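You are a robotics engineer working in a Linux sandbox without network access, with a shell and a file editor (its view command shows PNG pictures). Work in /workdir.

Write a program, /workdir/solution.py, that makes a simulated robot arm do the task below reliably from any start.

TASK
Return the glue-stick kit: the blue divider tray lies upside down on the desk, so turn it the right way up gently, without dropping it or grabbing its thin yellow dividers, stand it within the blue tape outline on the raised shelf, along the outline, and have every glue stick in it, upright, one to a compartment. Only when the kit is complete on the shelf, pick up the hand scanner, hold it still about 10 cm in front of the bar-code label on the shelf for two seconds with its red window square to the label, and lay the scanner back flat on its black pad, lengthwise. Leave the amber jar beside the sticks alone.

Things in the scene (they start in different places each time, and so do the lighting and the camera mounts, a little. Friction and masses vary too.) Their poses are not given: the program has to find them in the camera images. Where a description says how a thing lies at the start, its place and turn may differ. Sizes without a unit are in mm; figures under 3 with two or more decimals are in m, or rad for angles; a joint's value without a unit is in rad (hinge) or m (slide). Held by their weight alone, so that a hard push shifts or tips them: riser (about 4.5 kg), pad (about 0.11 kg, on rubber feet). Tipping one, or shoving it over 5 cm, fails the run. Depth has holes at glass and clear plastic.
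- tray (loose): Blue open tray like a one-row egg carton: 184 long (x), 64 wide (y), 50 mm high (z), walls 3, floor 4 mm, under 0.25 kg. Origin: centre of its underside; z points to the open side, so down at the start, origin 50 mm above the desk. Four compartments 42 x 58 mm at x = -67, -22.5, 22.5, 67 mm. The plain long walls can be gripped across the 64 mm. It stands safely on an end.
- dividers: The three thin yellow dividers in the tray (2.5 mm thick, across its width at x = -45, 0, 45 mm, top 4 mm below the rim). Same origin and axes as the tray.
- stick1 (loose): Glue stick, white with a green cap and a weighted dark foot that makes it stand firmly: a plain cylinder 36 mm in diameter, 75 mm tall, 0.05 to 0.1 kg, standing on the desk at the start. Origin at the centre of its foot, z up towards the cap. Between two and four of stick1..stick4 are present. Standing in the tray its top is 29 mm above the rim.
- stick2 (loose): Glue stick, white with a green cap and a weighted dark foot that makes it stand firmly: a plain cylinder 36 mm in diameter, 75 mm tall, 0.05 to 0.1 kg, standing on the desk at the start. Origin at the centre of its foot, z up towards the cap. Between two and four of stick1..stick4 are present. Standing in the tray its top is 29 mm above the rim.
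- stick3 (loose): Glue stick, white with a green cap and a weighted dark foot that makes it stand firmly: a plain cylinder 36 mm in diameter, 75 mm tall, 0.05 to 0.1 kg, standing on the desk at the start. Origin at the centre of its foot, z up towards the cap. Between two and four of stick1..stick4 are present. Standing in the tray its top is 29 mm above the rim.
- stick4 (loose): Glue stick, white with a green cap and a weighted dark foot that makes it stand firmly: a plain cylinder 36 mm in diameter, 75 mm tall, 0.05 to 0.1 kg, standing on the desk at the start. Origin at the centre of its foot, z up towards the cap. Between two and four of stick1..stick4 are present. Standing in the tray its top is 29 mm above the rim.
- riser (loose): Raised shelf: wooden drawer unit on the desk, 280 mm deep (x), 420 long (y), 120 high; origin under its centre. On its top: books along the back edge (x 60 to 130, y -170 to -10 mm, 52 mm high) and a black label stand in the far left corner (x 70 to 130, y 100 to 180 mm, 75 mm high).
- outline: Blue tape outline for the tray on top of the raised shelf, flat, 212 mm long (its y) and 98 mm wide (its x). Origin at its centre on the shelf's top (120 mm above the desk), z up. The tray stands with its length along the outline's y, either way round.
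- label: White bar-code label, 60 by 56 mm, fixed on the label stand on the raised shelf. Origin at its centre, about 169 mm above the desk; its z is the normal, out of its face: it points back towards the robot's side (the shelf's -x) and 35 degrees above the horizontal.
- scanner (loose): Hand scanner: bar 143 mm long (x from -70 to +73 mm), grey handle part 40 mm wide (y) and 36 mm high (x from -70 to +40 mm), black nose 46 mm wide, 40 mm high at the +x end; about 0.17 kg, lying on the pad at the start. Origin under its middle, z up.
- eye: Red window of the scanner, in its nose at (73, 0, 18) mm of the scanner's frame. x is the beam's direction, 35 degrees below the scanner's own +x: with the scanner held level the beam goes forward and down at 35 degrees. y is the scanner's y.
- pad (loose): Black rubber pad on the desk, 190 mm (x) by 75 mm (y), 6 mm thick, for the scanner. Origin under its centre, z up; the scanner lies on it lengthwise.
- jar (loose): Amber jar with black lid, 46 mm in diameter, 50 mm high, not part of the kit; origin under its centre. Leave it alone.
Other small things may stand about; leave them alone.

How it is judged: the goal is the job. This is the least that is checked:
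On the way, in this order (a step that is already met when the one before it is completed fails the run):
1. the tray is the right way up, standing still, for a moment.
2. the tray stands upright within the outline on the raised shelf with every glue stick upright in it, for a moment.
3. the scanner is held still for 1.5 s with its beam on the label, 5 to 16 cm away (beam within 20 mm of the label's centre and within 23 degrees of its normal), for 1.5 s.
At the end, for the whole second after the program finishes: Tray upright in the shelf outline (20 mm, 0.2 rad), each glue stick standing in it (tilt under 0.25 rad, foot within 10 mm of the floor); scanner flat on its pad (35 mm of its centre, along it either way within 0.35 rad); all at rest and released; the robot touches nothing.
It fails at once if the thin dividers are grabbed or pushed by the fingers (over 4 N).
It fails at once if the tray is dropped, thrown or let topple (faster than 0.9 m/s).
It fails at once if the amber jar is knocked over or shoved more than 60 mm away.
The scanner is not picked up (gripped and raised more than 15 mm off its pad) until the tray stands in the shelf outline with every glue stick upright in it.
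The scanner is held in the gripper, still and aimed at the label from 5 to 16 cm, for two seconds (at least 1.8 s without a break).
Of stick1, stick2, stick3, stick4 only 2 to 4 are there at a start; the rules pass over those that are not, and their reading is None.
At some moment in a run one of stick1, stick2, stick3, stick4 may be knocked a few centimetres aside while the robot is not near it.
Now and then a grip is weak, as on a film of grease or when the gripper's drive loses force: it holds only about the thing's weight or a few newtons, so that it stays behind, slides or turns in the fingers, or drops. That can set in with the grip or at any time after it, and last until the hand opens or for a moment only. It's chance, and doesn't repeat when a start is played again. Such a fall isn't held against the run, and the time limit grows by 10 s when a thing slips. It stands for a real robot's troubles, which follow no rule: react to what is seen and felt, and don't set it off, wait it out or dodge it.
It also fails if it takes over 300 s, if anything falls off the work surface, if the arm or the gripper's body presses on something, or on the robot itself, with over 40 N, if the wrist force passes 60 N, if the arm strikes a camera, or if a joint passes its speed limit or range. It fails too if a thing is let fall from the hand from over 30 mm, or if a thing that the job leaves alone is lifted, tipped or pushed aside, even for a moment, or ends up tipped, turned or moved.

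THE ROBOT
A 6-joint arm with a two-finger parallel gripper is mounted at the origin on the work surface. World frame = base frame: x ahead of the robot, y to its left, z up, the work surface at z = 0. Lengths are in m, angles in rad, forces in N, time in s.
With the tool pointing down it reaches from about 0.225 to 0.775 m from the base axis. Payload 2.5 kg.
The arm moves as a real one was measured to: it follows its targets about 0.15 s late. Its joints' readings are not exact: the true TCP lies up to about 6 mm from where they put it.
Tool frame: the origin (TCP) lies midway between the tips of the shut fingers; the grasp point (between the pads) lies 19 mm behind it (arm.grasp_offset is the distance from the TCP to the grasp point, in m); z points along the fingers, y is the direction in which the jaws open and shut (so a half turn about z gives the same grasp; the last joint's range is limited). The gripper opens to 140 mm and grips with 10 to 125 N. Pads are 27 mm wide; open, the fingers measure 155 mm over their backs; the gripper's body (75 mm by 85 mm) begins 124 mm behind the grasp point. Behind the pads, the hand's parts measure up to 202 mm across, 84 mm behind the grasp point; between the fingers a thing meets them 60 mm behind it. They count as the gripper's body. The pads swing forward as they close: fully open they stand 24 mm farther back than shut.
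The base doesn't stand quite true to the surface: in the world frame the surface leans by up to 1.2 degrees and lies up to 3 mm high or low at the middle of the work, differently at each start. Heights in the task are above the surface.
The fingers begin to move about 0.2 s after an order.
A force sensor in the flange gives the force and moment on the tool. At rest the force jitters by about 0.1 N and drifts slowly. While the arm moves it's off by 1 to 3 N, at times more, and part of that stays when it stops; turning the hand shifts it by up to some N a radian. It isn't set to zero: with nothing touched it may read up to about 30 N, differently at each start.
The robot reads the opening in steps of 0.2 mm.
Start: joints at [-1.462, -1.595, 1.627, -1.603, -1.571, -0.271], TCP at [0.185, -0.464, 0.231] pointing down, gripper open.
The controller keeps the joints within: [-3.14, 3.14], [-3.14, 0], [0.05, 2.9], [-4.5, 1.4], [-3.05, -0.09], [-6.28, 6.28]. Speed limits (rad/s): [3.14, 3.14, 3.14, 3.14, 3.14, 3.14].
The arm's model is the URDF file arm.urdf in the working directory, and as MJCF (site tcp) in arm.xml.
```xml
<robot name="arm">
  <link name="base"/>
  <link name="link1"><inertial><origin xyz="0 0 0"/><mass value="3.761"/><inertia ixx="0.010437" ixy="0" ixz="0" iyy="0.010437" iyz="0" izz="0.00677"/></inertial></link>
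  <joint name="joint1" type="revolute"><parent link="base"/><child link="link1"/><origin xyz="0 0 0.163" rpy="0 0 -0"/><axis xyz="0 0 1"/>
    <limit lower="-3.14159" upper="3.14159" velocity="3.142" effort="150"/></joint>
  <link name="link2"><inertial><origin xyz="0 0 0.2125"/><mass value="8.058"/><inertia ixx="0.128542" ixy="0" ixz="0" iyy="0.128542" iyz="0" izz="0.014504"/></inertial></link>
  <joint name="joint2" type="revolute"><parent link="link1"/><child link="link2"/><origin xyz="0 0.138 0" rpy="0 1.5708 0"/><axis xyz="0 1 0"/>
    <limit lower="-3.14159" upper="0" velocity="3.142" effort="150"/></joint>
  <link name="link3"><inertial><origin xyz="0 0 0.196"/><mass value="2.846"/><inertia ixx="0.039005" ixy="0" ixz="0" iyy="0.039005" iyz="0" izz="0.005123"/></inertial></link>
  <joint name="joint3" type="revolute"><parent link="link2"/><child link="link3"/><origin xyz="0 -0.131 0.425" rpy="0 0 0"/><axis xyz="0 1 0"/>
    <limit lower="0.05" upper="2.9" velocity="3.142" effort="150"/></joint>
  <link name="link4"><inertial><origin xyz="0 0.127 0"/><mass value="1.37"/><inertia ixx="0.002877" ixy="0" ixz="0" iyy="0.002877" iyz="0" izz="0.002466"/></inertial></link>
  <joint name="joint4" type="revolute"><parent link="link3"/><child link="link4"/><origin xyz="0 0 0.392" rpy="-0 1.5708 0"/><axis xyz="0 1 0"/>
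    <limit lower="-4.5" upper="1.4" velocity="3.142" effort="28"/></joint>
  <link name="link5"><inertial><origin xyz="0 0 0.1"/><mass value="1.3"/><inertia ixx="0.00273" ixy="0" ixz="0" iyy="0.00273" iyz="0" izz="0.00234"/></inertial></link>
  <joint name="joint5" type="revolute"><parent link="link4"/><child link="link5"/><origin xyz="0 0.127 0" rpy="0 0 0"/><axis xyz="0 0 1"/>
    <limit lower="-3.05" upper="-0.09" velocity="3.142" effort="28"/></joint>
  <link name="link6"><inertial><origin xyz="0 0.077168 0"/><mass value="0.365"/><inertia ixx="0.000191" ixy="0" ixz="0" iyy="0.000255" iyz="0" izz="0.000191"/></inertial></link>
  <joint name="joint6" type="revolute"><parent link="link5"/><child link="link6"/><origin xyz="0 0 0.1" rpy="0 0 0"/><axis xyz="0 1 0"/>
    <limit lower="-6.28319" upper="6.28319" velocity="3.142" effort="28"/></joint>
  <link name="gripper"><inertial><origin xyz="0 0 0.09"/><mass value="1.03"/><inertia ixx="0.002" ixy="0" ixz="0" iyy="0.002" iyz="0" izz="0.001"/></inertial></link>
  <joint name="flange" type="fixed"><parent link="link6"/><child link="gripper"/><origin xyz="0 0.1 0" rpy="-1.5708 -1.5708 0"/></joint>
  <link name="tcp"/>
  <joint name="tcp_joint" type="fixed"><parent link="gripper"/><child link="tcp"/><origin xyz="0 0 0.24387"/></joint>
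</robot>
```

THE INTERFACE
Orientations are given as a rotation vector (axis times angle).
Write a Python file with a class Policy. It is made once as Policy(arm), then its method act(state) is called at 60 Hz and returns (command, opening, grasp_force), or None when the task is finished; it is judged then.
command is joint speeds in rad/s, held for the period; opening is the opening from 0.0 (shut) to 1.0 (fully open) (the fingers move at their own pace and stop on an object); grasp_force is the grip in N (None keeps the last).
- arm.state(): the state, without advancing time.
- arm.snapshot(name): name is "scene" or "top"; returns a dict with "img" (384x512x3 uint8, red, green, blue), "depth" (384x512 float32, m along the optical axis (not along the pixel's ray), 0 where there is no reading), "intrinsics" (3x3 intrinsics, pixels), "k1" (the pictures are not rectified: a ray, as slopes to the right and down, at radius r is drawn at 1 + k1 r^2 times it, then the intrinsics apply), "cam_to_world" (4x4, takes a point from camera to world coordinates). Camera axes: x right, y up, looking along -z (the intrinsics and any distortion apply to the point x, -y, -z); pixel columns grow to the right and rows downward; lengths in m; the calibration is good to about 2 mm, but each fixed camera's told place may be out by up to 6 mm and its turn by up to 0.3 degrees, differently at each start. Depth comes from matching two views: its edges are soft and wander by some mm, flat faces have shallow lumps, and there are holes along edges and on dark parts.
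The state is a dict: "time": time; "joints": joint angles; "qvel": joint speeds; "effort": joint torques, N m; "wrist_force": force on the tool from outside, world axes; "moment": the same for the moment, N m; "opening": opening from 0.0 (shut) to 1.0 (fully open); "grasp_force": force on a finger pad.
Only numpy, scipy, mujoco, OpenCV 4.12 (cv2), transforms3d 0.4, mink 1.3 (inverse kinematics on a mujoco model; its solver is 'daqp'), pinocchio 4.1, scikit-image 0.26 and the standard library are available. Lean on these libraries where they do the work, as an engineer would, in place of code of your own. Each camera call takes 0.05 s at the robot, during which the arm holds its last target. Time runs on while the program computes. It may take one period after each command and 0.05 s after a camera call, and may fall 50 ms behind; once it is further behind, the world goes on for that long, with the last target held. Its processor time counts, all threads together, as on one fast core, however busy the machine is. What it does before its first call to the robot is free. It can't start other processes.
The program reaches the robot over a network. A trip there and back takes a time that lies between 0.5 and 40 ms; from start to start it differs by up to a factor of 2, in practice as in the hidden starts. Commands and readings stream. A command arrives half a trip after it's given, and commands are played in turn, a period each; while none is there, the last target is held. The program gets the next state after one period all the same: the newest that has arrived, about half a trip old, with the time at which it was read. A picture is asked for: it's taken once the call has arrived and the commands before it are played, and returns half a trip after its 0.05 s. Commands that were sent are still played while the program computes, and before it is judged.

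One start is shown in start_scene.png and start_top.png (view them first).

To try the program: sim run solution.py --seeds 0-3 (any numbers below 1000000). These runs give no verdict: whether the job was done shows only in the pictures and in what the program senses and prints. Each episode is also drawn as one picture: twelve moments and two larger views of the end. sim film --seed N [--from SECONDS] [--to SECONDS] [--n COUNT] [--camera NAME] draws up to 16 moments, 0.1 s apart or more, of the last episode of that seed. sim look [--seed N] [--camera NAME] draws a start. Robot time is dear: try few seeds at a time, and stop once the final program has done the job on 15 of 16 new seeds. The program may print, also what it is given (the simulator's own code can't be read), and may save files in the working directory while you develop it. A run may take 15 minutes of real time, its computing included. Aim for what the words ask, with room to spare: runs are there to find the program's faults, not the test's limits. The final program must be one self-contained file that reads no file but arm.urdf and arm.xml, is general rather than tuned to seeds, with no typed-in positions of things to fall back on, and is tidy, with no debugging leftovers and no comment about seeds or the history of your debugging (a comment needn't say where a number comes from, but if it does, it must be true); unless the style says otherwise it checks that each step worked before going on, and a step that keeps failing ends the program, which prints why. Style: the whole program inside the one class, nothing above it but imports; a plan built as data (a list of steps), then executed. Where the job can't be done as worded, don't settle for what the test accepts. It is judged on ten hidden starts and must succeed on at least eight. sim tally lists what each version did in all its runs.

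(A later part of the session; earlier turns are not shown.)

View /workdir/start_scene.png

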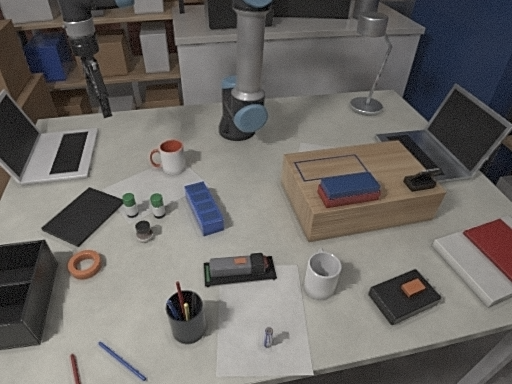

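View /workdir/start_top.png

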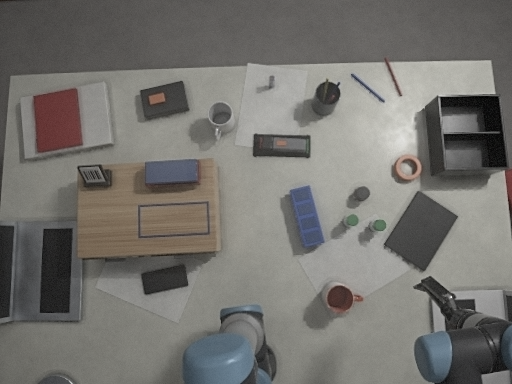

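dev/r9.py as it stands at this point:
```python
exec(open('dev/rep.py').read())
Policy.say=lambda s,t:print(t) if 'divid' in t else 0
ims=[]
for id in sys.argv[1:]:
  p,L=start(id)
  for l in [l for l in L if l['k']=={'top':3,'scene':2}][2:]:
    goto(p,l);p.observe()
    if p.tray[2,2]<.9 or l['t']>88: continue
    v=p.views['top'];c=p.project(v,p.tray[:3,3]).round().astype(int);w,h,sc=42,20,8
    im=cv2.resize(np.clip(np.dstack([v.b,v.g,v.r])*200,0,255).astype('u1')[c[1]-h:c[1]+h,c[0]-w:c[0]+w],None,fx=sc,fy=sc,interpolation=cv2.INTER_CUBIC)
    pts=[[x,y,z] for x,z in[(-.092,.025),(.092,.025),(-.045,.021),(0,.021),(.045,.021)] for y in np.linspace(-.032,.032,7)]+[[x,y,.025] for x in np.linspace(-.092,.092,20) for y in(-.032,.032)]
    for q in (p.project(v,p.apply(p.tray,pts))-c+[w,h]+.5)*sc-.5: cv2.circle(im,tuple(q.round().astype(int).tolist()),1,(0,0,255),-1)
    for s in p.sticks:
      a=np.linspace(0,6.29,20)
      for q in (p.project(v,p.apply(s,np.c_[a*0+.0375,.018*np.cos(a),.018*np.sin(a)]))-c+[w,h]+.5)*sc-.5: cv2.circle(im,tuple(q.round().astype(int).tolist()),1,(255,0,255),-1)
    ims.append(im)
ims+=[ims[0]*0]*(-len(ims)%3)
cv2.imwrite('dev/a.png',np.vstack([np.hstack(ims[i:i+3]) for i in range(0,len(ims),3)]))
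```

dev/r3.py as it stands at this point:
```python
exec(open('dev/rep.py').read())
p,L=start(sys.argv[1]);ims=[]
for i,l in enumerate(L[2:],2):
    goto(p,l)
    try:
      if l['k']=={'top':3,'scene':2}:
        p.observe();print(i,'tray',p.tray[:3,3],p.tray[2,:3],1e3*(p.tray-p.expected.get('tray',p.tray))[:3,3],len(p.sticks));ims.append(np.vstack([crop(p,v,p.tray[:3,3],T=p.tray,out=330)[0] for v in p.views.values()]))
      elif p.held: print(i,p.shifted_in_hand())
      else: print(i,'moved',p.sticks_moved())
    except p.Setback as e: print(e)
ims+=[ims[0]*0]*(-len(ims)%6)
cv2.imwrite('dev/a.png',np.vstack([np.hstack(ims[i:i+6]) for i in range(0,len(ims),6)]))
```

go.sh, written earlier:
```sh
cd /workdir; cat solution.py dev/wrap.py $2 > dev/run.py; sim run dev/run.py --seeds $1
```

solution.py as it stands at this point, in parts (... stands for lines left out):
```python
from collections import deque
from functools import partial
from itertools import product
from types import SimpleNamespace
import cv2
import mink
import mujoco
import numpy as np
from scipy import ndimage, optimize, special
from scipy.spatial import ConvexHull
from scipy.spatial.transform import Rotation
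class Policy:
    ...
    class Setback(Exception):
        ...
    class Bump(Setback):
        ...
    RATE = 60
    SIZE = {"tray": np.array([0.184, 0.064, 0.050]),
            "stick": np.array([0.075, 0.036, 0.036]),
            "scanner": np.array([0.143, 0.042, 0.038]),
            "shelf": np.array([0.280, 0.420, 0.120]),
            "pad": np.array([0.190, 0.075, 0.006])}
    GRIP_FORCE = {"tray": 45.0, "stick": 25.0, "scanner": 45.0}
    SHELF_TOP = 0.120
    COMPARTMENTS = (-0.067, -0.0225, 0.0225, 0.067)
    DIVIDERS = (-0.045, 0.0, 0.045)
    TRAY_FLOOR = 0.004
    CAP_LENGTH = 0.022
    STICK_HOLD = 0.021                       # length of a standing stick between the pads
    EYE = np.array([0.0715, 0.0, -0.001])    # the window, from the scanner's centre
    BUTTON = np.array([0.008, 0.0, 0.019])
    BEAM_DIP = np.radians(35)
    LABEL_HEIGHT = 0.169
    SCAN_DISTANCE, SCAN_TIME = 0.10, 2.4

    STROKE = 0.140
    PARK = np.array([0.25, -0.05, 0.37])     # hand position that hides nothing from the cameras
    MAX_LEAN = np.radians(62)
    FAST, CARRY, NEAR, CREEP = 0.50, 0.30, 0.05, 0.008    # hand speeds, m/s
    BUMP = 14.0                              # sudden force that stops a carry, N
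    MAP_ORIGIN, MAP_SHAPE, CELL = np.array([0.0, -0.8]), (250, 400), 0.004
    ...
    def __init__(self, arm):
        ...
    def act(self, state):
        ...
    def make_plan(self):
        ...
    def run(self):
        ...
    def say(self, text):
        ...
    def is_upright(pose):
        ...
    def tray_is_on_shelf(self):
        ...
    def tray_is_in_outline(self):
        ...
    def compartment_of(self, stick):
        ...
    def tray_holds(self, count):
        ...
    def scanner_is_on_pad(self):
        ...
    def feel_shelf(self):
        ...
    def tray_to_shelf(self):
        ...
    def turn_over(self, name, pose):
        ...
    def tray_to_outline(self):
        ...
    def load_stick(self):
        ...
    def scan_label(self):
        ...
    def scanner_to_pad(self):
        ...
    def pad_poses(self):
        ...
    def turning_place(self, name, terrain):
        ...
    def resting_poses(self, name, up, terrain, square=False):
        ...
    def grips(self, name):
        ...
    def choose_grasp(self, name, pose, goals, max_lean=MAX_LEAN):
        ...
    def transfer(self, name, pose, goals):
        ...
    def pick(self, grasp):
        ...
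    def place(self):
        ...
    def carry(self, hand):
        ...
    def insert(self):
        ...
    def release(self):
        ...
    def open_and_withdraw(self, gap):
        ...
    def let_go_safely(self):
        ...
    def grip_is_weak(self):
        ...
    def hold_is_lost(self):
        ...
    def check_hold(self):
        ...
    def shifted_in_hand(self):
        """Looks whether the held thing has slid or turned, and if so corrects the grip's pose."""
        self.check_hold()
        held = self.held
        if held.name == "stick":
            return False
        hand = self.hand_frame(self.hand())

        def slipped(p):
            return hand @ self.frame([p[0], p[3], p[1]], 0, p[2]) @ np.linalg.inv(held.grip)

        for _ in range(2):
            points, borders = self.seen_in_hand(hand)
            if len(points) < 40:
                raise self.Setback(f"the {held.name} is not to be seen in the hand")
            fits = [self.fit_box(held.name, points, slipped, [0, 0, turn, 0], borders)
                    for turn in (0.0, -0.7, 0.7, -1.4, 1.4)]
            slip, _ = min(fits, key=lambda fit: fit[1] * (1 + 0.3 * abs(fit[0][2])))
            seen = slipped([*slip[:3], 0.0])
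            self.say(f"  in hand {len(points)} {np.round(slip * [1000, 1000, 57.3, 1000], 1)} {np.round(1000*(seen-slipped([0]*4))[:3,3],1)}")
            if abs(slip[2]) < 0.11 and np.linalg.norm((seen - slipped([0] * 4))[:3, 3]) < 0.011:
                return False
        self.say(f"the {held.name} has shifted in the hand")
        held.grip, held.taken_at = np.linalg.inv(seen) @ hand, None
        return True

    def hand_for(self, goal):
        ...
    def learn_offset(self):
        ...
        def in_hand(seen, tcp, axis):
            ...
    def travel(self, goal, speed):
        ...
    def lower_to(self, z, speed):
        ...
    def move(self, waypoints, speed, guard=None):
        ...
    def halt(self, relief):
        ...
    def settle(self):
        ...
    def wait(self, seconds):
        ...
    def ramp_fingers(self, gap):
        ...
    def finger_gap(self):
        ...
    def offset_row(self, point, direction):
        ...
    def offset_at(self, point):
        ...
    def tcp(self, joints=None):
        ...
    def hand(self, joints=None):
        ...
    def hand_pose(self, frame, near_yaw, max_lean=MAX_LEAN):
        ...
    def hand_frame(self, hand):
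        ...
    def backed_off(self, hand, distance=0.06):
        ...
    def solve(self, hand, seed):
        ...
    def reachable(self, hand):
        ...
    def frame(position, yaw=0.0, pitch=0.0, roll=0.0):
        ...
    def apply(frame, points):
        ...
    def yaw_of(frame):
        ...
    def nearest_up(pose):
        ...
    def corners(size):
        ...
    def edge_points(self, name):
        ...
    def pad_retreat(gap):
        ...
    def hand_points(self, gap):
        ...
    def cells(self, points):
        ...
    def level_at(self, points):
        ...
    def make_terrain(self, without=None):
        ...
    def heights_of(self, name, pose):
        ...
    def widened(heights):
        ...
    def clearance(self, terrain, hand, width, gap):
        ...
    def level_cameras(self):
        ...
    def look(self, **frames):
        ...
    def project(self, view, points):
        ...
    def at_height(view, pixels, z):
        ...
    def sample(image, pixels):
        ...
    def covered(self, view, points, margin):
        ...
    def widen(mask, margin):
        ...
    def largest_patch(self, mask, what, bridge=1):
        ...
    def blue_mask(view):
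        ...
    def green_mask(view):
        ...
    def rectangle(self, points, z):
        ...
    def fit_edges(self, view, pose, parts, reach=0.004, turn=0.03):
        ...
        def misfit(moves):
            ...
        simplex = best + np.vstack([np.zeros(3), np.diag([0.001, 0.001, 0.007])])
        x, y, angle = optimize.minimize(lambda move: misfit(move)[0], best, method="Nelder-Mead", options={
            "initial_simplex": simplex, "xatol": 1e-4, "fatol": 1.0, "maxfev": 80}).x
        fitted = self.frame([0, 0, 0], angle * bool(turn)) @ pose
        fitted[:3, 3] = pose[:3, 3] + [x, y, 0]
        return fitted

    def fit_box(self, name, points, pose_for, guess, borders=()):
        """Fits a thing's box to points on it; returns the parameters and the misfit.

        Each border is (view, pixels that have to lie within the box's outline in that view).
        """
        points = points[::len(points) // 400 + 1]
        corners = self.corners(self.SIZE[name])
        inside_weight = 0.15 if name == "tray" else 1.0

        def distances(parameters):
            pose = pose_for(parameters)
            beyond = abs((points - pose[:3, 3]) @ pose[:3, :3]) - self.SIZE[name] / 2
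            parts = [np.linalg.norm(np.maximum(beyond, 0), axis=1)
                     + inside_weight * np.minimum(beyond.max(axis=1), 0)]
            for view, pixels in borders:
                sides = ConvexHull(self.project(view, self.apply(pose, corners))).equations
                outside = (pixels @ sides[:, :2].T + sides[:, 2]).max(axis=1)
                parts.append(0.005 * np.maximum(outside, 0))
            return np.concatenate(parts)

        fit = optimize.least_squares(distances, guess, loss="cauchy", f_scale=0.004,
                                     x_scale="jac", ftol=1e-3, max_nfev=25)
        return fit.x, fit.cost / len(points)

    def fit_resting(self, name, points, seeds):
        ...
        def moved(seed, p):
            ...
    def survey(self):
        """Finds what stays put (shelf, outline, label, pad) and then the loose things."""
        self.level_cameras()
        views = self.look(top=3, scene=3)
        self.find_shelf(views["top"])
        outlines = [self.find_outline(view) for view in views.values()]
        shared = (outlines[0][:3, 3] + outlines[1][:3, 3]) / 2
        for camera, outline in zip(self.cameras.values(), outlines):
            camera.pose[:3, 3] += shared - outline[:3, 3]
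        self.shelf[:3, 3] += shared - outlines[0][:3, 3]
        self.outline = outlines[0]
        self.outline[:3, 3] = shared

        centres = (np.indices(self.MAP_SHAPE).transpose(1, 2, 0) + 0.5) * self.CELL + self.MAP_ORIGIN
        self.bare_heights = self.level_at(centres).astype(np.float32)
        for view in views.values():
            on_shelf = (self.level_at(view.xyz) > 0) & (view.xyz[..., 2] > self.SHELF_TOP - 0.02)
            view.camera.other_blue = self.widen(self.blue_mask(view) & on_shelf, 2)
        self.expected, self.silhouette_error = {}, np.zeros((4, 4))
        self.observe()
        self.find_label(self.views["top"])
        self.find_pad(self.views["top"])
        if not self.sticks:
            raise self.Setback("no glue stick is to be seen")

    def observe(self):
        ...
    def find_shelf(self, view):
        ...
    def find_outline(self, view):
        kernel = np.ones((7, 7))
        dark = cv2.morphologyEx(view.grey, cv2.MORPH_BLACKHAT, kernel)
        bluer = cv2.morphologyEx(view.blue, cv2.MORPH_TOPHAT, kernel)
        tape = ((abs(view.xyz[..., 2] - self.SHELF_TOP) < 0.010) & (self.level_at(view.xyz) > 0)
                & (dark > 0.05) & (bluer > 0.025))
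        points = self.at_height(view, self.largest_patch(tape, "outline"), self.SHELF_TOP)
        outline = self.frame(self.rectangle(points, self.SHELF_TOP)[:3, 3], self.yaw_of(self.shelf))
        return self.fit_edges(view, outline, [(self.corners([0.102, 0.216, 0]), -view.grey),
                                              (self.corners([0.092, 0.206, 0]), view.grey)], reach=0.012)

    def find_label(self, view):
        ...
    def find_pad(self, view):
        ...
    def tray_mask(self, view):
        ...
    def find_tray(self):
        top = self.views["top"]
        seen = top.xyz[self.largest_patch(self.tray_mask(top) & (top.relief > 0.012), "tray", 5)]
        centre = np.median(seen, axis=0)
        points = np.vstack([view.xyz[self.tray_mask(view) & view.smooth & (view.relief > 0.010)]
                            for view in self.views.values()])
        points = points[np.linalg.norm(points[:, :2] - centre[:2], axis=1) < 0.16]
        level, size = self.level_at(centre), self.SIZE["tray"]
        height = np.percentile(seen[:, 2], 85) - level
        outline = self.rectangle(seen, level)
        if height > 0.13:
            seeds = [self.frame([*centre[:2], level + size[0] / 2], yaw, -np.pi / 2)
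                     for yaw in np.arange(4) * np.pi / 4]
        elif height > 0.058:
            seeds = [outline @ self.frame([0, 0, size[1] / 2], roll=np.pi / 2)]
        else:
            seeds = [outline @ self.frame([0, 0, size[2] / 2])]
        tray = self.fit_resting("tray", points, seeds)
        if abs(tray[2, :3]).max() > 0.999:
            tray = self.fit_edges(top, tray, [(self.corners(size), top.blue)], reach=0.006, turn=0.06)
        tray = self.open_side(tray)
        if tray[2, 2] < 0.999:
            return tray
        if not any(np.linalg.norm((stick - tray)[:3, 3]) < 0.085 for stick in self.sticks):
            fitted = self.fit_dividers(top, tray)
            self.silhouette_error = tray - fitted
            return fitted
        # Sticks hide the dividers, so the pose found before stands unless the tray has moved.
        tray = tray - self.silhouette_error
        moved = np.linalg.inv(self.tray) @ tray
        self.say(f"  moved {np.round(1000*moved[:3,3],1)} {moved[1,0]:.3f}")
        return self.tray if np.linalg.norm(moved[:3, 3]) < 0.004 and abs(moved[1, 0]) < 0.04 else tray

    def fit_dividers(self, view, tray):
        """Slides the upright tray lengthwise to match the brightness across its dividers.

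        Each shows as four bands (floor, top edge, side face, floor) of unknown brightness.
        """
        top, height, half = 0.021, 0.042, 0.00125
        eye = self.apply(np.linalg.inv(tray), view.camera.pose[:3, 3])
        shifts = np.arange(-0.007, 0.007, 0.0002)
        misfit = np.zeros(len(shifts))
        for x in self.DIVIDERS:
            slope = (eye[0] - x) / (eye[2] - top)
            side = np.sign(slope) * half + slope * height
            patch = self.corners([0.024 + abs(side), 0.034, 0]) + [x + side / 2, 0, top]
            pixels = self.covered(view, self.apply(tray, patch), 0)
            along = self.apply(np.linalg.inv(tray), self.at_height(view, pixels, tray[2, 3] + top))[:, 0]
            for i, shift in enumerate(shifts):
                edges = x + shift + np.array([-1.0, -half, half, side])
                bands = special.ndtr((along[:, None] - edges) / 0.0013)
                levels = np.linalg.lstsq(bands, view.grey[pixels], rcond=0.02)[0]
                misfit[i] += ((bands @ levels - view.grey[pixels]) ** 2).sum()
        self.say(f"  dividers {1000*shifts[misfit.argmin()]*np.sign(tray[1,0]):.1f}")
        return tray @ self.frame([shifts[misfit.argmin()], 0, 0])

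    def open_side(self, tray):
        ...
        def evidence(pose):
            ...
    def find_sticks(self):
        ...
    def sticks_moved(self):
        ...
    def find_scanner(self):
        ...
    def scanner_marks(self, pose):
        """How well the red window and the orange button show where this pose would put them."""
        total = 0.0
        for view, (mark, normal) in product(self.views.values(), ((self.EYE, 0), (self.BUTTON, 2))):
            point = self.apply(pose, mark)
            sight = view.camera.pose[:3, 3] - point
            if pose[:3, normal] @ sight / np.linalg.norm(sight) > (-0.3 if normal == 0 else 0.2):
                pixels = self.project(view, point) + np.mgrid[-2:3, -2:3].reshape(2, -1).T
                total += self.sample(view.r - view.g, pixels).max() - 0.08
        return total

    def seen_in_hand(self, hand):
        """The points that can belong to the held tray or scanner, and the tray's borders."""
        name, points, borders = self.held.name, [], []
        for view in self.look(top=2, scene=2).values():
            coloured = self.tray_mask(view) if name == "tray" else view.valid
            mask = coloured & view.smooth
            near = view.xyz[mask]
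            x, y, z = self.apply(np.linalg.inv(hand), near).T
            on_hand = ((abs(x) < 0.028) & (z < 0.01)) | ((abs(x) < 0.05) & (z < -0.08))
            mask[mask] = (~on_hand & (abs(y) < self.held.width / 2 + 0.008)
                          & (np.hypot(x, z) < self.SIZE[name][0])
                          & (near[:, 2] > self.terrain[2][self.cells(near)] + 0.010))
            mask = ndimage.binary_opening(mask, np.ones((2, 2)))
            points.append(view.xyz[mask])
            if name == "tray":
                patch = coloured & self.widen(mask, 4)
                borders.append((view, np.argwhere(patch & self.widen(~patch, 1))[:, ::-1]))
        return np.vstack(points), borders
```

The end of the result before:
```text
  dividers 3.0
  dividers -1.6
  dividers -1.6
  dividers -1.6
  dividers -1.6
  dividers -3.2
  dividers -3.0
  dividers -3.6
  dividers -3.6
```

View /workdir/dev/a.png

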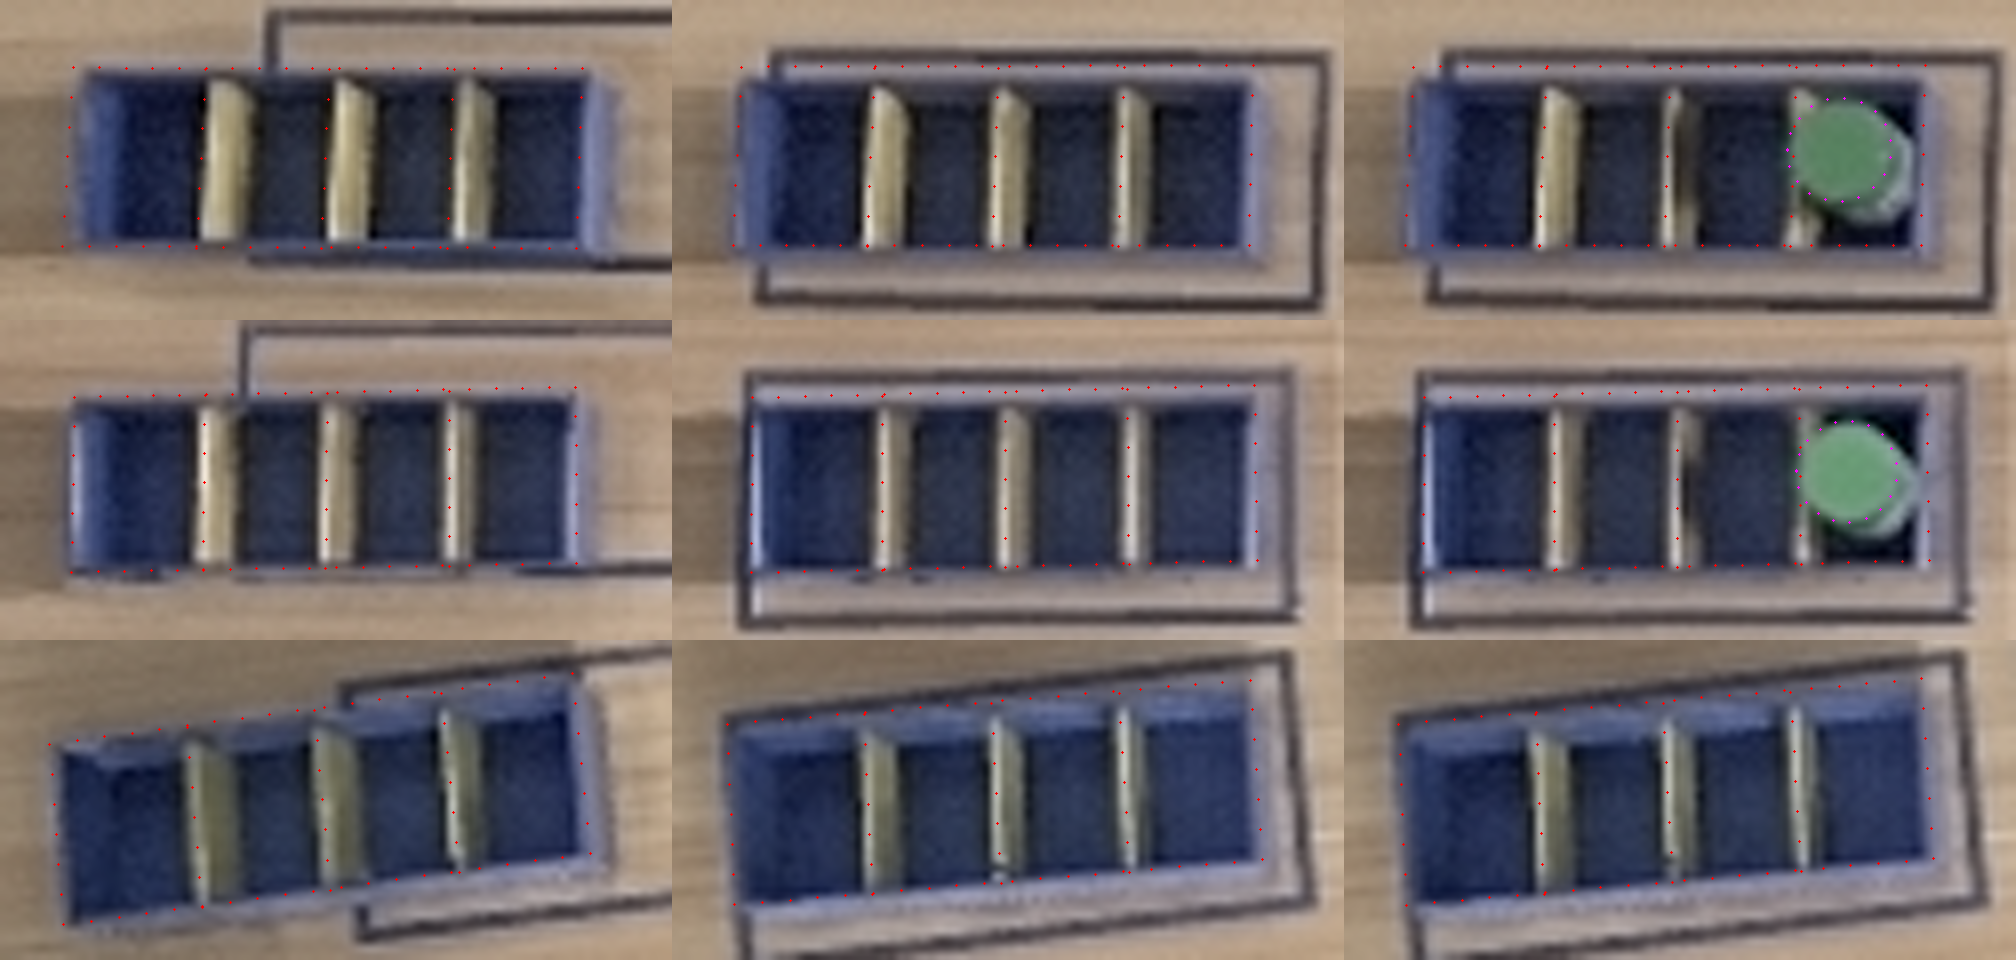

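```bash
cd /workdir; python3 - <<'E'
exec(open('dev/ed.py').read())
between("                edges = x + shift + np.array","        self.say(f\"  dividers",'''                edges = x + shift + np.sign(side) * np.array([-half, half, abs(side)])
                rise, fall, foot = special.ndtr(np.sign(side) * (along[:, None] - edges) / 0.0015).T
                bands = np.c_[1 - rise, rise - fall, rise - foot, foot]
                misfit[i] += optimize.nnls(bands, view.grey[pixels])[1] ** 2
''')
rep("Each shows as four bands (floor, top edge, side face, floor) of unknown brightness.","Each shows as four bands: floor, top edge, side face (no brighter than the top), floor.")
rep('''            tray = self.fit_edges(top, tray, [(self.corners(size), top.blue)], reach=0.006, turn=0.06)
''','''            for reach, turn in ((0.006, 0.06), (0.002, 0.015)):
                hidden = self.covered(top, self.apply(tray, self.corners(size)), 0).astype(np.float32)
                blue = top.blue - top.camera.tape * (1 - cv2.GaussianBlur(hidden, (0, 0), 1.0))
                tray = self.fit_edges(top, tray, [(self.corners(size), blue)], reach, turn)
''')
rep('''            view.camera.other_blue = self.widen(self.blue_mask(view) & on_shelf, 2)
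''','''            view.camera.other_blue = self.widen(self.blue_mask(view) & on_shelf, 2)
            taped = self.covered(view, self.apply(self.outline, self.corners(self.SIZE["outline"])), 5)
            view.camera.tape = taped * cv2.morphologyEx(view.blue, cv2.MORPH_TOPHAT, np.ones((11, 11)))
''')
rep('''            "pad": np''','''            "outline": np.array([0.098, 0.212, 0.0]),
            "pad": np''')
rep('''        return self.fit_edges(view, outline, [(self.corners([0.102, 0.216, 0]), -view.grey),
                                              (self.corners([0.092, 0.206, 0]), view.grey)], reach=0.012)
''','''        outer, inner = (self.corners(self.SIZE["outline"] + [w, w, 0]) for w in (0.004, -0.006))
        return self.fit_edges(view, outline, [(outer, -view.grey), (inner, view.grey)], reach=0.012)
''')
# window landmark
rep("def fit_box(self, name, points, pose_for, guess, borders=()):","def fit_box(self, name, points, pose_for, guess, borders=(), windows=()):")
rep("""within the box's outline in that view).
""","""within the box's outline in that view);
        each window is (view, pixels of which one is the middle of the scanner's window).
""")
rep("""            return np.concatenate(parts)
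""","""            for view, pixels in windows:
                misses = pixels - self.project(view, self.apply(pose, self.EYE))
                parts += [0.003 * min(misses, key=np.linalg.norm)] * (len(points) // 4)
            return np.concatenate(parts)
""")
rep("name, points, borders = self.held.name, [], []","name, points, borders, windows = self.held.name, [], [], []")
rep("""[:, ::-1]))
        return np.vstack(points), borders
""","""[:, ::-1]))
            else:
                red = (view.r - 1.2 * view.g > 0.04) & (view.g < 1.12 * view.b) & self.widen(mask, 4)
                _, _, stats, centres = cv2.connectedComponentsWithStats(red.astype(np.uint8))
                centres = centres[1:][stats[1:, cv2.CC_STAT_AREA] >= 20]
                if len(centres) and hand[:3, 3][2] > self.SHELF_TOP:
                    self.say(f"  red {stats[1:,4]} {centres - self.project(view, self.apply(hand @ np.linalg.inv(self.held.grip), self.EYE))}")
                    windows.append((view, centres))
        return np.vstack(points), borders, windows
""")
rep("and the tray's borders.\"\"\"","with its borders and windows.\"\"\"")
rep("points, borders = self.seen_in_hand(hand)","points, *marks = self.seen_in_hand(hand)")
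rep("[0, 0, turn, 0], borders)","[0, 0, turn, 0], *marks)")
save()
E
python3 dev/r9.py 871918171 872018014 72150851; for i in 871918171 872018014; do python3 dev/r3.py $i | grep -e 'in hand' -e red | tail -6; done;  python3 dev/r9.py 871918171 872018014 72150851 >/dev/null
```

View /workdir/dev/a.png

```text
  dividers -0.4
  dividers -1.4
  dividers -1.0
  dividers -1.6
  dividers -1.4
  dividers 0.6
  dividers -0.8
  dividers 0.2
  dividers 0.2
[ 49.3 s]   in hand 768 [ 4.3 -1.9 -0.1  0.1] [-0.  -1.7  4.3]
[ 61.7 s]   in hand 177 [ 3.7  4.8 -1.3  1.4] [-0.  -4.1 -4.8]
[ 65.6 s]   in hand 509 [5.4 3.  1.  0.7] [-0.  5. -3.]
[127.5 s]   in hand 387 [ 7.  -2.2  2.9 -2.2] [-0.7  6.4  2.2]
[130.9 s]   red [83] [[-0.3244 -2.9466]]
[130.9 s]   in hand 187 [-0.3  3.2  8.5  2.2] [-2.1  0.  -3.3]
[122.3 s]   in hand 410 [-5.1 -0.8  3.9 -2. ] [ 0.5 -5.9  0.8]
[125.7 s]   red [ 1 91] [[-1.3373 -2.622 ]]
[125.7 s]   in hand 203 [-6.1  1.3  4.2  1.4] [-7.  -0.2 -1.4]
[128.3 s]   red [ 1 90] [[-1.2193 -2.6967]]
[128.3 s]   in hand 217 [-5.6  0.7  4.   1.5] [-6.4 -0.1 -0.7]
[134.7 s]   in hand 367 [-2.  -1.8  4.2 -2.6] [ 0.  -2.9  1.8]
Traceback (most recent call last):
  File "/workdir/dev/r3.py", line 8, in <module>
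    elif p.held: print(i,p.shifted_in_hand())
                         ~~~~~~~~~~~~~~~~~^^
  File "/workdir/solution.py", line 466, in shifted_in_hand
    points, *marks = self.seen_in_hand(hand)
                     ~~~~~~~~~~~~~~~~~^^^^^^
  File "/workdir/solution.py", line 1190, in seen_in_hand
    for view in self.look(top=2, scene=2).values():
                ~~~~~~~~~^^^^^^^^^^^^^^^^
  File "/workdir/solution.py", line 802, in look
    shots = [self.arm.snapshot(name) for _ in range(count)]
             ~~~~~~~~~~~~~~~~~^^^^^^
  File "<string>", line 18, in snapshot
IndexError: pop from empty list
```

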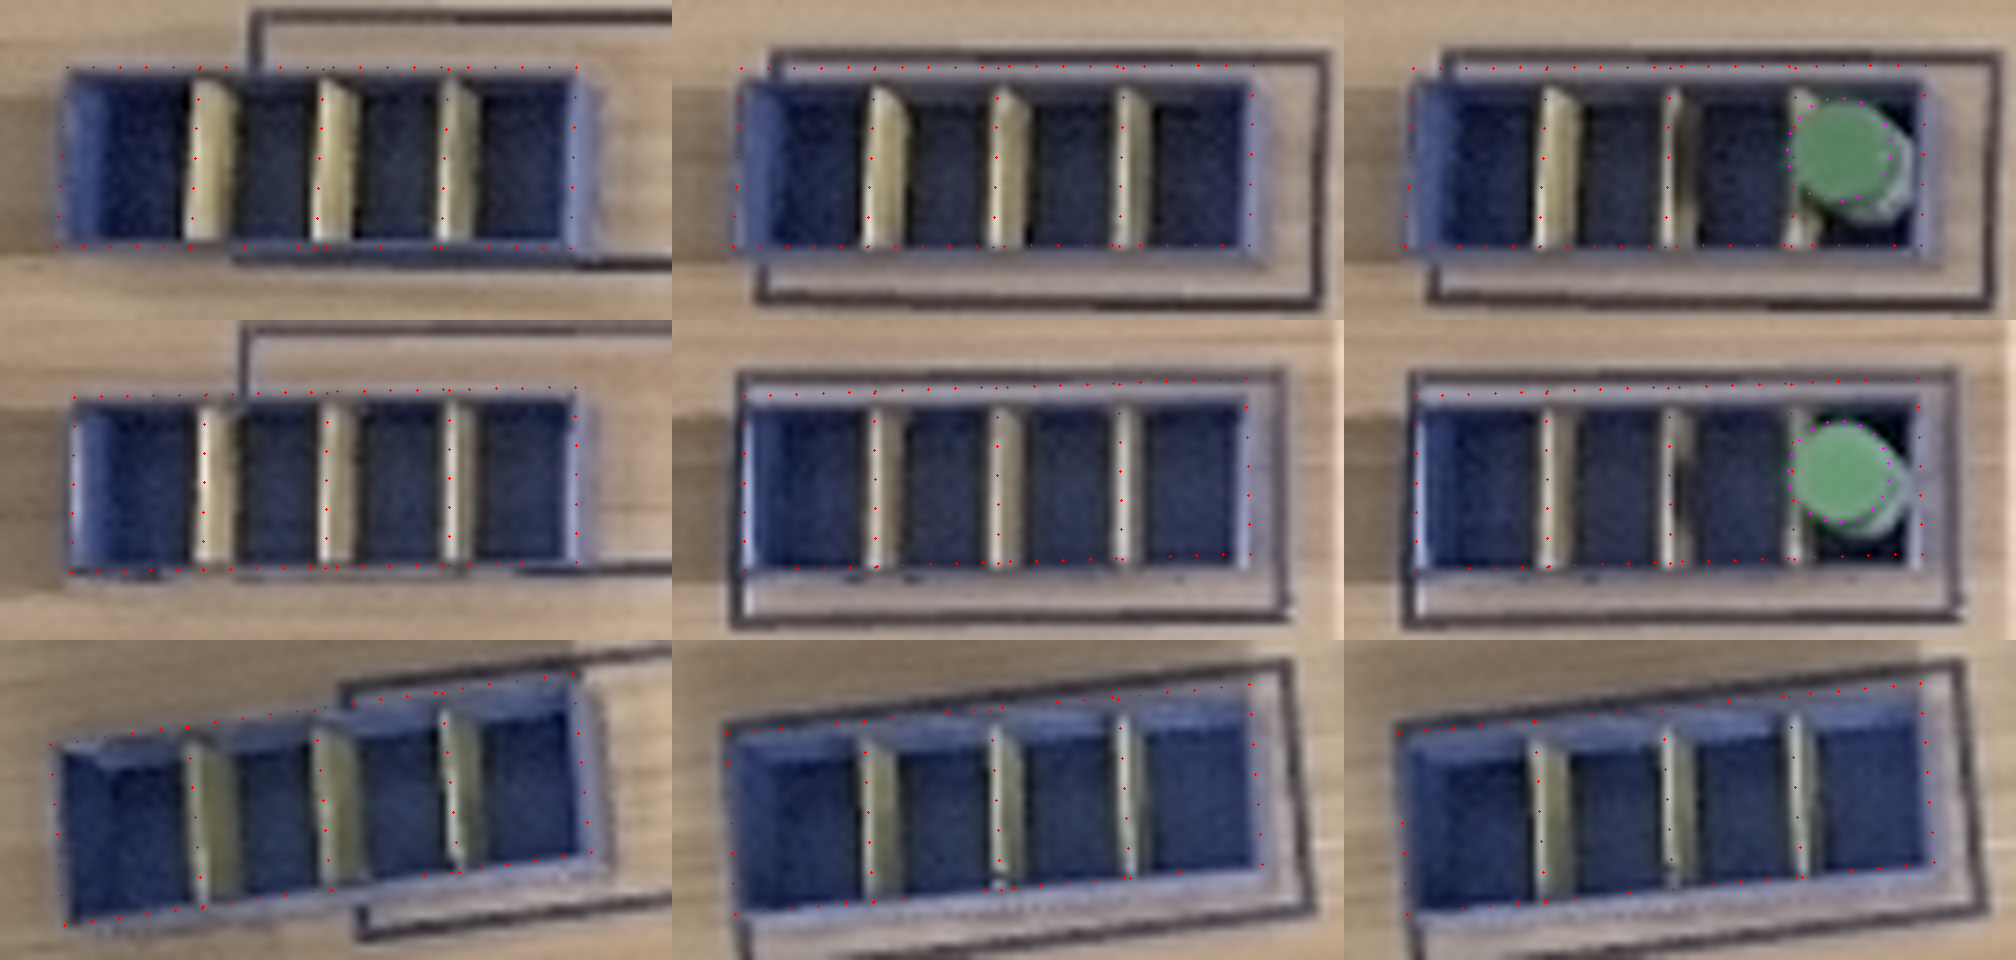

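```bash
cd /workdir; python3 - <<'E'
exec(open('dev/ed.py').read())
between("            for reach, turn in ((0.006","        tray = self.open_side",'''            tray = self.fit_edges(top, tray, [(self.corners(size), top.blue)], reach=0.006, turn=0.06)
''')
between("            taped = self.covered","        self.expected, self.sil","")
rep("self.silhouette_error = {}, np.zeros((4, 4))","self.tray_correction = {}, np.eye(4)")
rep("self.silhouette_error = tray - fitted","self.tray_correction = fitted @ np.linalg.inv(tray)")
rep("tray = tray - self.silhouette_error","tray = self.tray_correction @ tray")
rep('''Slides the upright tray lengthwise to match the brightness across its dividers.

        Each shows as four bands: floor, top edge, side face (no brighter than the top), floor.''','''Refines the upright tray's pose by its dividers, which are sharper than its colour.

        Across, each shows as four bands: floor, top edge, side face (no brighter), floor.''')
rep('''        eye = self.apply(np.linalg.inv(tray), view''','''        bars = [(self.corners([0.007, 0.058, 0]) + [x, 0, top], view.grey) for x in self.DIVIDERS]
        t0=tray
        tray = self.fit_edges(view, tray, bars)
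        self.say(f"  dividers bars {np.round(1000*(tray-t0)[:2,3],1)} {(np.linalg.inv(t0)@tray)[1,0]:.3f}")
        eye = self.apply(np.linalg.inv(tray), view''')
rep("    BUTTON = np.array([0.008, 0.0, 0.019])\n","""    WINDOW = np.array([0.0715, 0.0, 0.006])  # the part of it that shows from above
    BUTTON = np.array([0.008, 0.0, 0.019])   # the orange button on the scanner's back
""")
rep("self.apply(pose, self.EYE))\n","self.apply(pose, self.WINDOW))\n")
rep("((self.EYE, 0), (self.BUTTON, 2))","((self.WINDOW, 0), (self.BUTTON, 2))")
rep("np.linalg.inv(self.held.grip), self.EYE))}","np.linalg.inv(self.held.grip), self.WINDOW))}")
rep("hand[:3, 3][2]","hand[2, 3]")
save()
E
sed -i 's/elif p.held: print/elif p.held: p.arm.buf*=2;print/' dev/r3.py
for i in 871918171 872018014; do python3 dev/r3.py $i | grep -e 'in hand' -e red | tail -6; done;python3 dev/r9.py 871918171 872018014 72150851
cat > dev/dropstick.py <<'E'

_Logged=Policy
class Policy(_Logged):
    """dev: drops sticks from the hand on the way to the shelf, then recovers them"""
    def run(s):
        s.survey(); s.drop=None
        def home():
            yield from s.travel(np.r_[s.PARK, s.hand()[3], 0.0], s.FAST); yield from s.settle(); s.observe()
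        yield from s.feel_shelf(); yield from home()
        rng=np.random.default_rng(int(s.sticks[0][0,3]*1e3)); drops=0
        for k in range(7):
            fallen=[x for x in s.sticks if x[2,0]<=.98]
            try:
                if fallen: s.say('RECOVER'); yield from s.turn_over('stick',fallen[0])
                elif drops<3:
                    drops+=1; st=min(s.sticks,key=lambda x:x[1,3]); s.say('DROP')
                    yield from s.pick(s.choose_grasp('stick',st,s.resting_poses('stick',(1,0,0),s.terrain),max_lean=.1))
                    s.drop=s.state['time']+rng.uniform(.5,1.7); yield from s.place()
                else: break
            except s.Setback as e:
                s.say('setback %s'%e); yield from s.let_go_safely()
            yield from home()
    def check_hold(s): super().check_hold()
    def act(s,st):
        r=super().act(st); d=getattr(s,'drop',None)
        if r and d and d<st['time']<d+.22: return r[0],(s.held.width+.003)/.14 if s.held else r[1],r[2]
        return r
E
time sh dev/go.sh 4-5 dev/dropstick.py > dev/log; grep -v -e ' rest ' -e ' open ' dev/log
```

View /workdir/dev/a.png

```text
[127.5 s]   in hand 387 [ 7.  -2.2  2.9 -2.2] [-0.7  6.4  2.2]
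[130.9 s]   red [83] [[-1.0838 -0.8618]]
[130.9 s]   in hand 187 [-1.4  0.3  1.8  2.8] [-1.8  0.  -0.3]
[133.5 s]   red [81] [[-1.7719 -0.3619]]
[133.5 s]   in hand 171 [-4.3 -5.4 -4.6  2.8] [-3.4  0.   5.3]
[139.9 s]   in hand 349 [ 7.3 -1.6  2.4 -2.3] [-0.9  6.7  1.6]
[125.7 s]   in hand 203 [ -8.8 -11.3 -10.3   1.9] [-6.6 -0.2 11.1]
[128.3 s]   red [ 1 90] [[-1.8698 -0.609 ]]
[128.3 s]   in hand 217 [-7.7 -8.7 -7.7  1.9] [-6.  -0.1  8.6]
[128.3 s]   red [ 1 90] [[-1.8698 -0.609 ]]
[128.3 s]   in hand 217 [-7.7 -8.7 -7.7  1.9] [-6.  -0.1  8.6]
[134.7 s]   in hand 367 [-2.  -1.8  4.2 -2.6] [ 0.  -2.9  1.8]
  dividers bars [-1.3 -2. ] -0.010
  dividers 1.4
  dividers bars [-4.5 -2.8] -0.011
  dividers 1.0
  dividers bars [-1.1 -2.3] -0.013
  dividers 0.8
  dividers bars [-3.2 -2.5] -0.010
  dividers 0.8
  dividers bars [-1.4 -2.6] -0.008
  dividers 0.6
  dividers bars [ 0.8 -3.8] -0.044
  dividers 0.6
  dividers bars [ 0.8 -3.7] -0.043
  dividers 0.6
  dividers bars [ 0.7 -4.1] -0.011
  dividers 0.6
  dividers bars [ 0.3 -4. ] -0.010
  dividers 0.4
seed 4: ran (32.07 s, 0.78 s of it while the program computed)
  peaks (forces smoothed over 0.04 s; joint_speed as a share of its limit): {'wrist_N': 8.93, 'joint_speed': 0.47}
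  printed:
    id 275965030
    [  0.0 s]   tray [ 0.424 -0.069  0.025] up [ 0.  0. -1.] vs exp [0. 0. 0.] | sticks [(0.362, -0.384, 0.038), (0.592, -0.347, 0.038), (0.581, -0.231, 0.038), (0.653, -0.269, 0.038)]
    [  0.0 s]   scanner 0.97 [ 0.42 -0.03  0.06  0.    0.03 -0.25 -0.19 -0.28]
    [  9.0 s]   tray [ 0.424 -0.069  0.025] up [ 0.  0. -1.] vs exp [0. 0. 0.] | sticks [(0.362, -0.384, 0.038), (0.592, -0.347, 0.038), (0.581, -0.231, 0.038), (0.654, -0.268, 0.038)]
    [  9.0 s] DROP
    [  9.0 s]   grasp stick room 24 gap 70 pick [ 0.362 -0.384  0.053 -1.309 -0.   ] place [ 0.453  0.37   0.173 -1.571 -0.   ]
    [ 14.0 s]   !! grip force low 12.2 gap 35.1
    [ 14.6 s]   lifted w 34.4 F 30
    [ 16.6 s] setback the stick slipped from the fingers
    [ 18.8 s]   tray [ 0.426 -0.064  0.025] up [ 0.  0. -1.] vs exp [0. 0. 0.] | sticks [(0.592, -0.347, 0.038), (0.58, -0.231, 0.038), (0.654, -0.269, 0.038), (0.388, -0.116, 0.038)]
    [ 18.8 s] DROP
    [ 18.8 s]   grasp stick room 24 gap 70 pick [ 0.592 -0.347  0.053 -1.571 -0.   ] place [ 0.453  0.37   0.173 -1.571 -0.   ]
    [ 24.6 s]   lifted w 34.5 F 25
    [ 25.9 s]   !! grip force low 0.1 gap 36.3
    [ 26.6 s] setback the stick slipped from the fingers
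    [ 29.0 s]   tray [ 0.425 -0.064  0.025] up [ 0.  0. -1.] vs exp [0. 0. 0.] | sticks [(0.654, -0.269, 0.038), (0.387, -0.116, 0.038), (0.58, -0.231, 0.038), (0.567, 0.027, 0.018)]
    [ 29.0 s] RECOVER
    [ 29.0 s] setback no clear grasp
    [ 29.0 s]   tray [ 0.425 -0.064  0.025] up [ 0.  0. -1.] vs exp [0. 0. 0.] | sticks [(0.653, -0.268, 0.038), (0.581, -0.231, 0.038), (0.388, -0.116, 0.038), (0.567, 0.027, 0.018)]
    [ 29.0 s] RECOVER
    [ 29.0 s] setback no clear grasp
    [ 29.0 s]   tray [ 0.425 -0.064  0.025] up [ 0.  0. -1.] vs exp [0. 0. 0.] | sticks [(0.581, -0.231, 0.038), (0.388, -0.116, 0.038), (0.653, -0.268, 0.038), (0.567, 0.027, 0.018)]
    [ 29.0 s] RECOVER
    [ 29.0 s] setback no clear grasp
    [ 29.0 s]   tray [ 0.426 -0.064  0.025] up [ 0.  0. -1.] vs exp [0. 0. 0.] | sticks [(0.654, -0.268, 0.038), (0.581, -0.231, 0.038), (0.387, -0.116, 0.038), (0.567, 0.027, 0.018)]
    [ 29.0 s] RECOVER
    [ 29.0 s] setback no clear grasp
    [ 29.0 s]   tray [ 0.425 -0.064  0.025] up [ 0.  0. -1.] vs exp [0. 0. 0.] | sticks [(0.654, -0.268, 0.038), (0.581, -0.231, 0.038), (0.388, -0.116, 0.038), (0.567, 0.027, 0.018)]
    [ 29.0 s] RECOVER
    [ 29.0 s] setback no clear grasp
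    [ 29.0 s]   tray [ 0.425 -0.064  0.025] up [ 0.  0. -1.] vs exp [0. 0. 0.] | sticks [(0.653, -0.269, 0.038), (0.581, -0.231, 0.038), (0.388, -0.116, 0.038), (0.567, 0.027, 0.018)]
seed 5: ran (57.43 s, 1.21 s of it while the program computed)
  peaks (forces smoothed over 0.04 s; joint_speed as a share of its limit): {'wrist_N': 7.31, 'joint_speed': 0.56}
  printed:
    id 275549752
    [  0.0 s]   tray [ 0.448 -0.028  0.025] up [ 0.  0. -1.] vs exp [0. 0. 0.] | sticks [(0.53, -0.461, 0.038), (0.513, -0.331, 0.038), (0.611, -0.274, 0.038)]
    [  0.0 s]   scanner 0.95 [ 0.47  0.    0.09  0.06  0.08 -0.27 -0.2  -0.29]
    [  9.3 s]   tray [ 0.448 -0.028  0.025] up [ 0.  0. -1.] vs exp [0. 0. 0.] | sticks [(0.53, -0.461, 0.038), (0.513, -0.331, 0.038), (0.611, -0.274, 0.038)]
    [  9.3 s] DROP
    [  9.3 s]   grasp stick room 24 gap 70 pick [ 0.53  -0.461  0.053 -1.309 -0.   ] place [ 0.456  0.4    0.173 -1.526 -0.   ]
    [ 15.2 s]   lifted w 34.4 F 25
    [ 16.1 s]   !! grip force low 0.3 gap 36.3
    [ 16.8 s] setback the stick slipped from the fingers
    [ 19.3 s]   tray [ 0.448 -0.028  0.025] up [ 0.  0. -1.] vs exp [0. 0. 0.] | sticks [(0.512, -0.331, 0.038), (0.61, -0.274, 0.038), (0.466, -0.243, 0.018)]
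    [ 19.3 s] RECOVER
    [ 19.3 s]   grasp stick room 24 gap 70 pick [ 0.466 -0.244  0.017 -1.815 -0.785] place [0.456 0.399 0.157 1.615 0.785]
    [ 25.2 s]   lifted w 34.4 F 25
    [ 30.8 s]   release dz -0.4 F 25
    [ 34.9 s]   tray [ 0.449 -0.028  0.025] up [ 0.  0. -1.] vs exp [0. 0. 0.] | sticks [(0.452, 0.398, 0.158), (0.513, -0.331, 0.038), (0.61, -0.274, 0.038)]
    [ 34.9 s] DROP
    [ 34.9 s]   grasp stick room 24 gap 70 pick [ 0.513 -0.331  0.053  1.571 -0.   ] place [ 0.508  0.363  0.173  1.615 -0.   ]
    [ 40.6 s]   lifted w 34.4 F 25
    [ 41.8 s]   !! grip force low 0.3 gap 36.3
    [ 42.5 s] setback the stick slipped from the fingers
    [ 44.9 s]   tray [ 0.445 -0.019  0.025] up [ 0.  0. -1.] vs exp [0. 0. 0.] | sticks [(0.452, 0.398, 0.158), (0.61, -0.274, 0.038), (0.513, -0.058, 0.038)]
    [ 44.9 s] DROP
    [ 44.9 s]   grasp stick room 24 gap 70 pick [ 0.61  -0.274  0.053  1.571 -0.   ] place [ 0.508  0.363  0.173  1.615 -0.   ]
    [ 50.7 s]   lifted w 34.4 F 25
    [ 52.6 s]   !! grip force low 0.4 gap 36.3
    [ 53.3 s] setback the stick slipped from the fingers
    [ 55.9 s]   tray [ 0.445 -0.019  0.025] up [ 0.  0. -1.] vs exp [0. 0. 0.] | sticks [(0.546, 0.14, 0.158), (0.452, 0.398, 0.158), (0.513, -0.058, 0.038)]
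seed 4 drawn, picture: /workdir/pics/film_22_4.png
seed 5 drawn, picture: /workdir/pics/film_22_5.png
2 run

real	1m36.991s
user	0m0.056s
sys	0m0.005s
```

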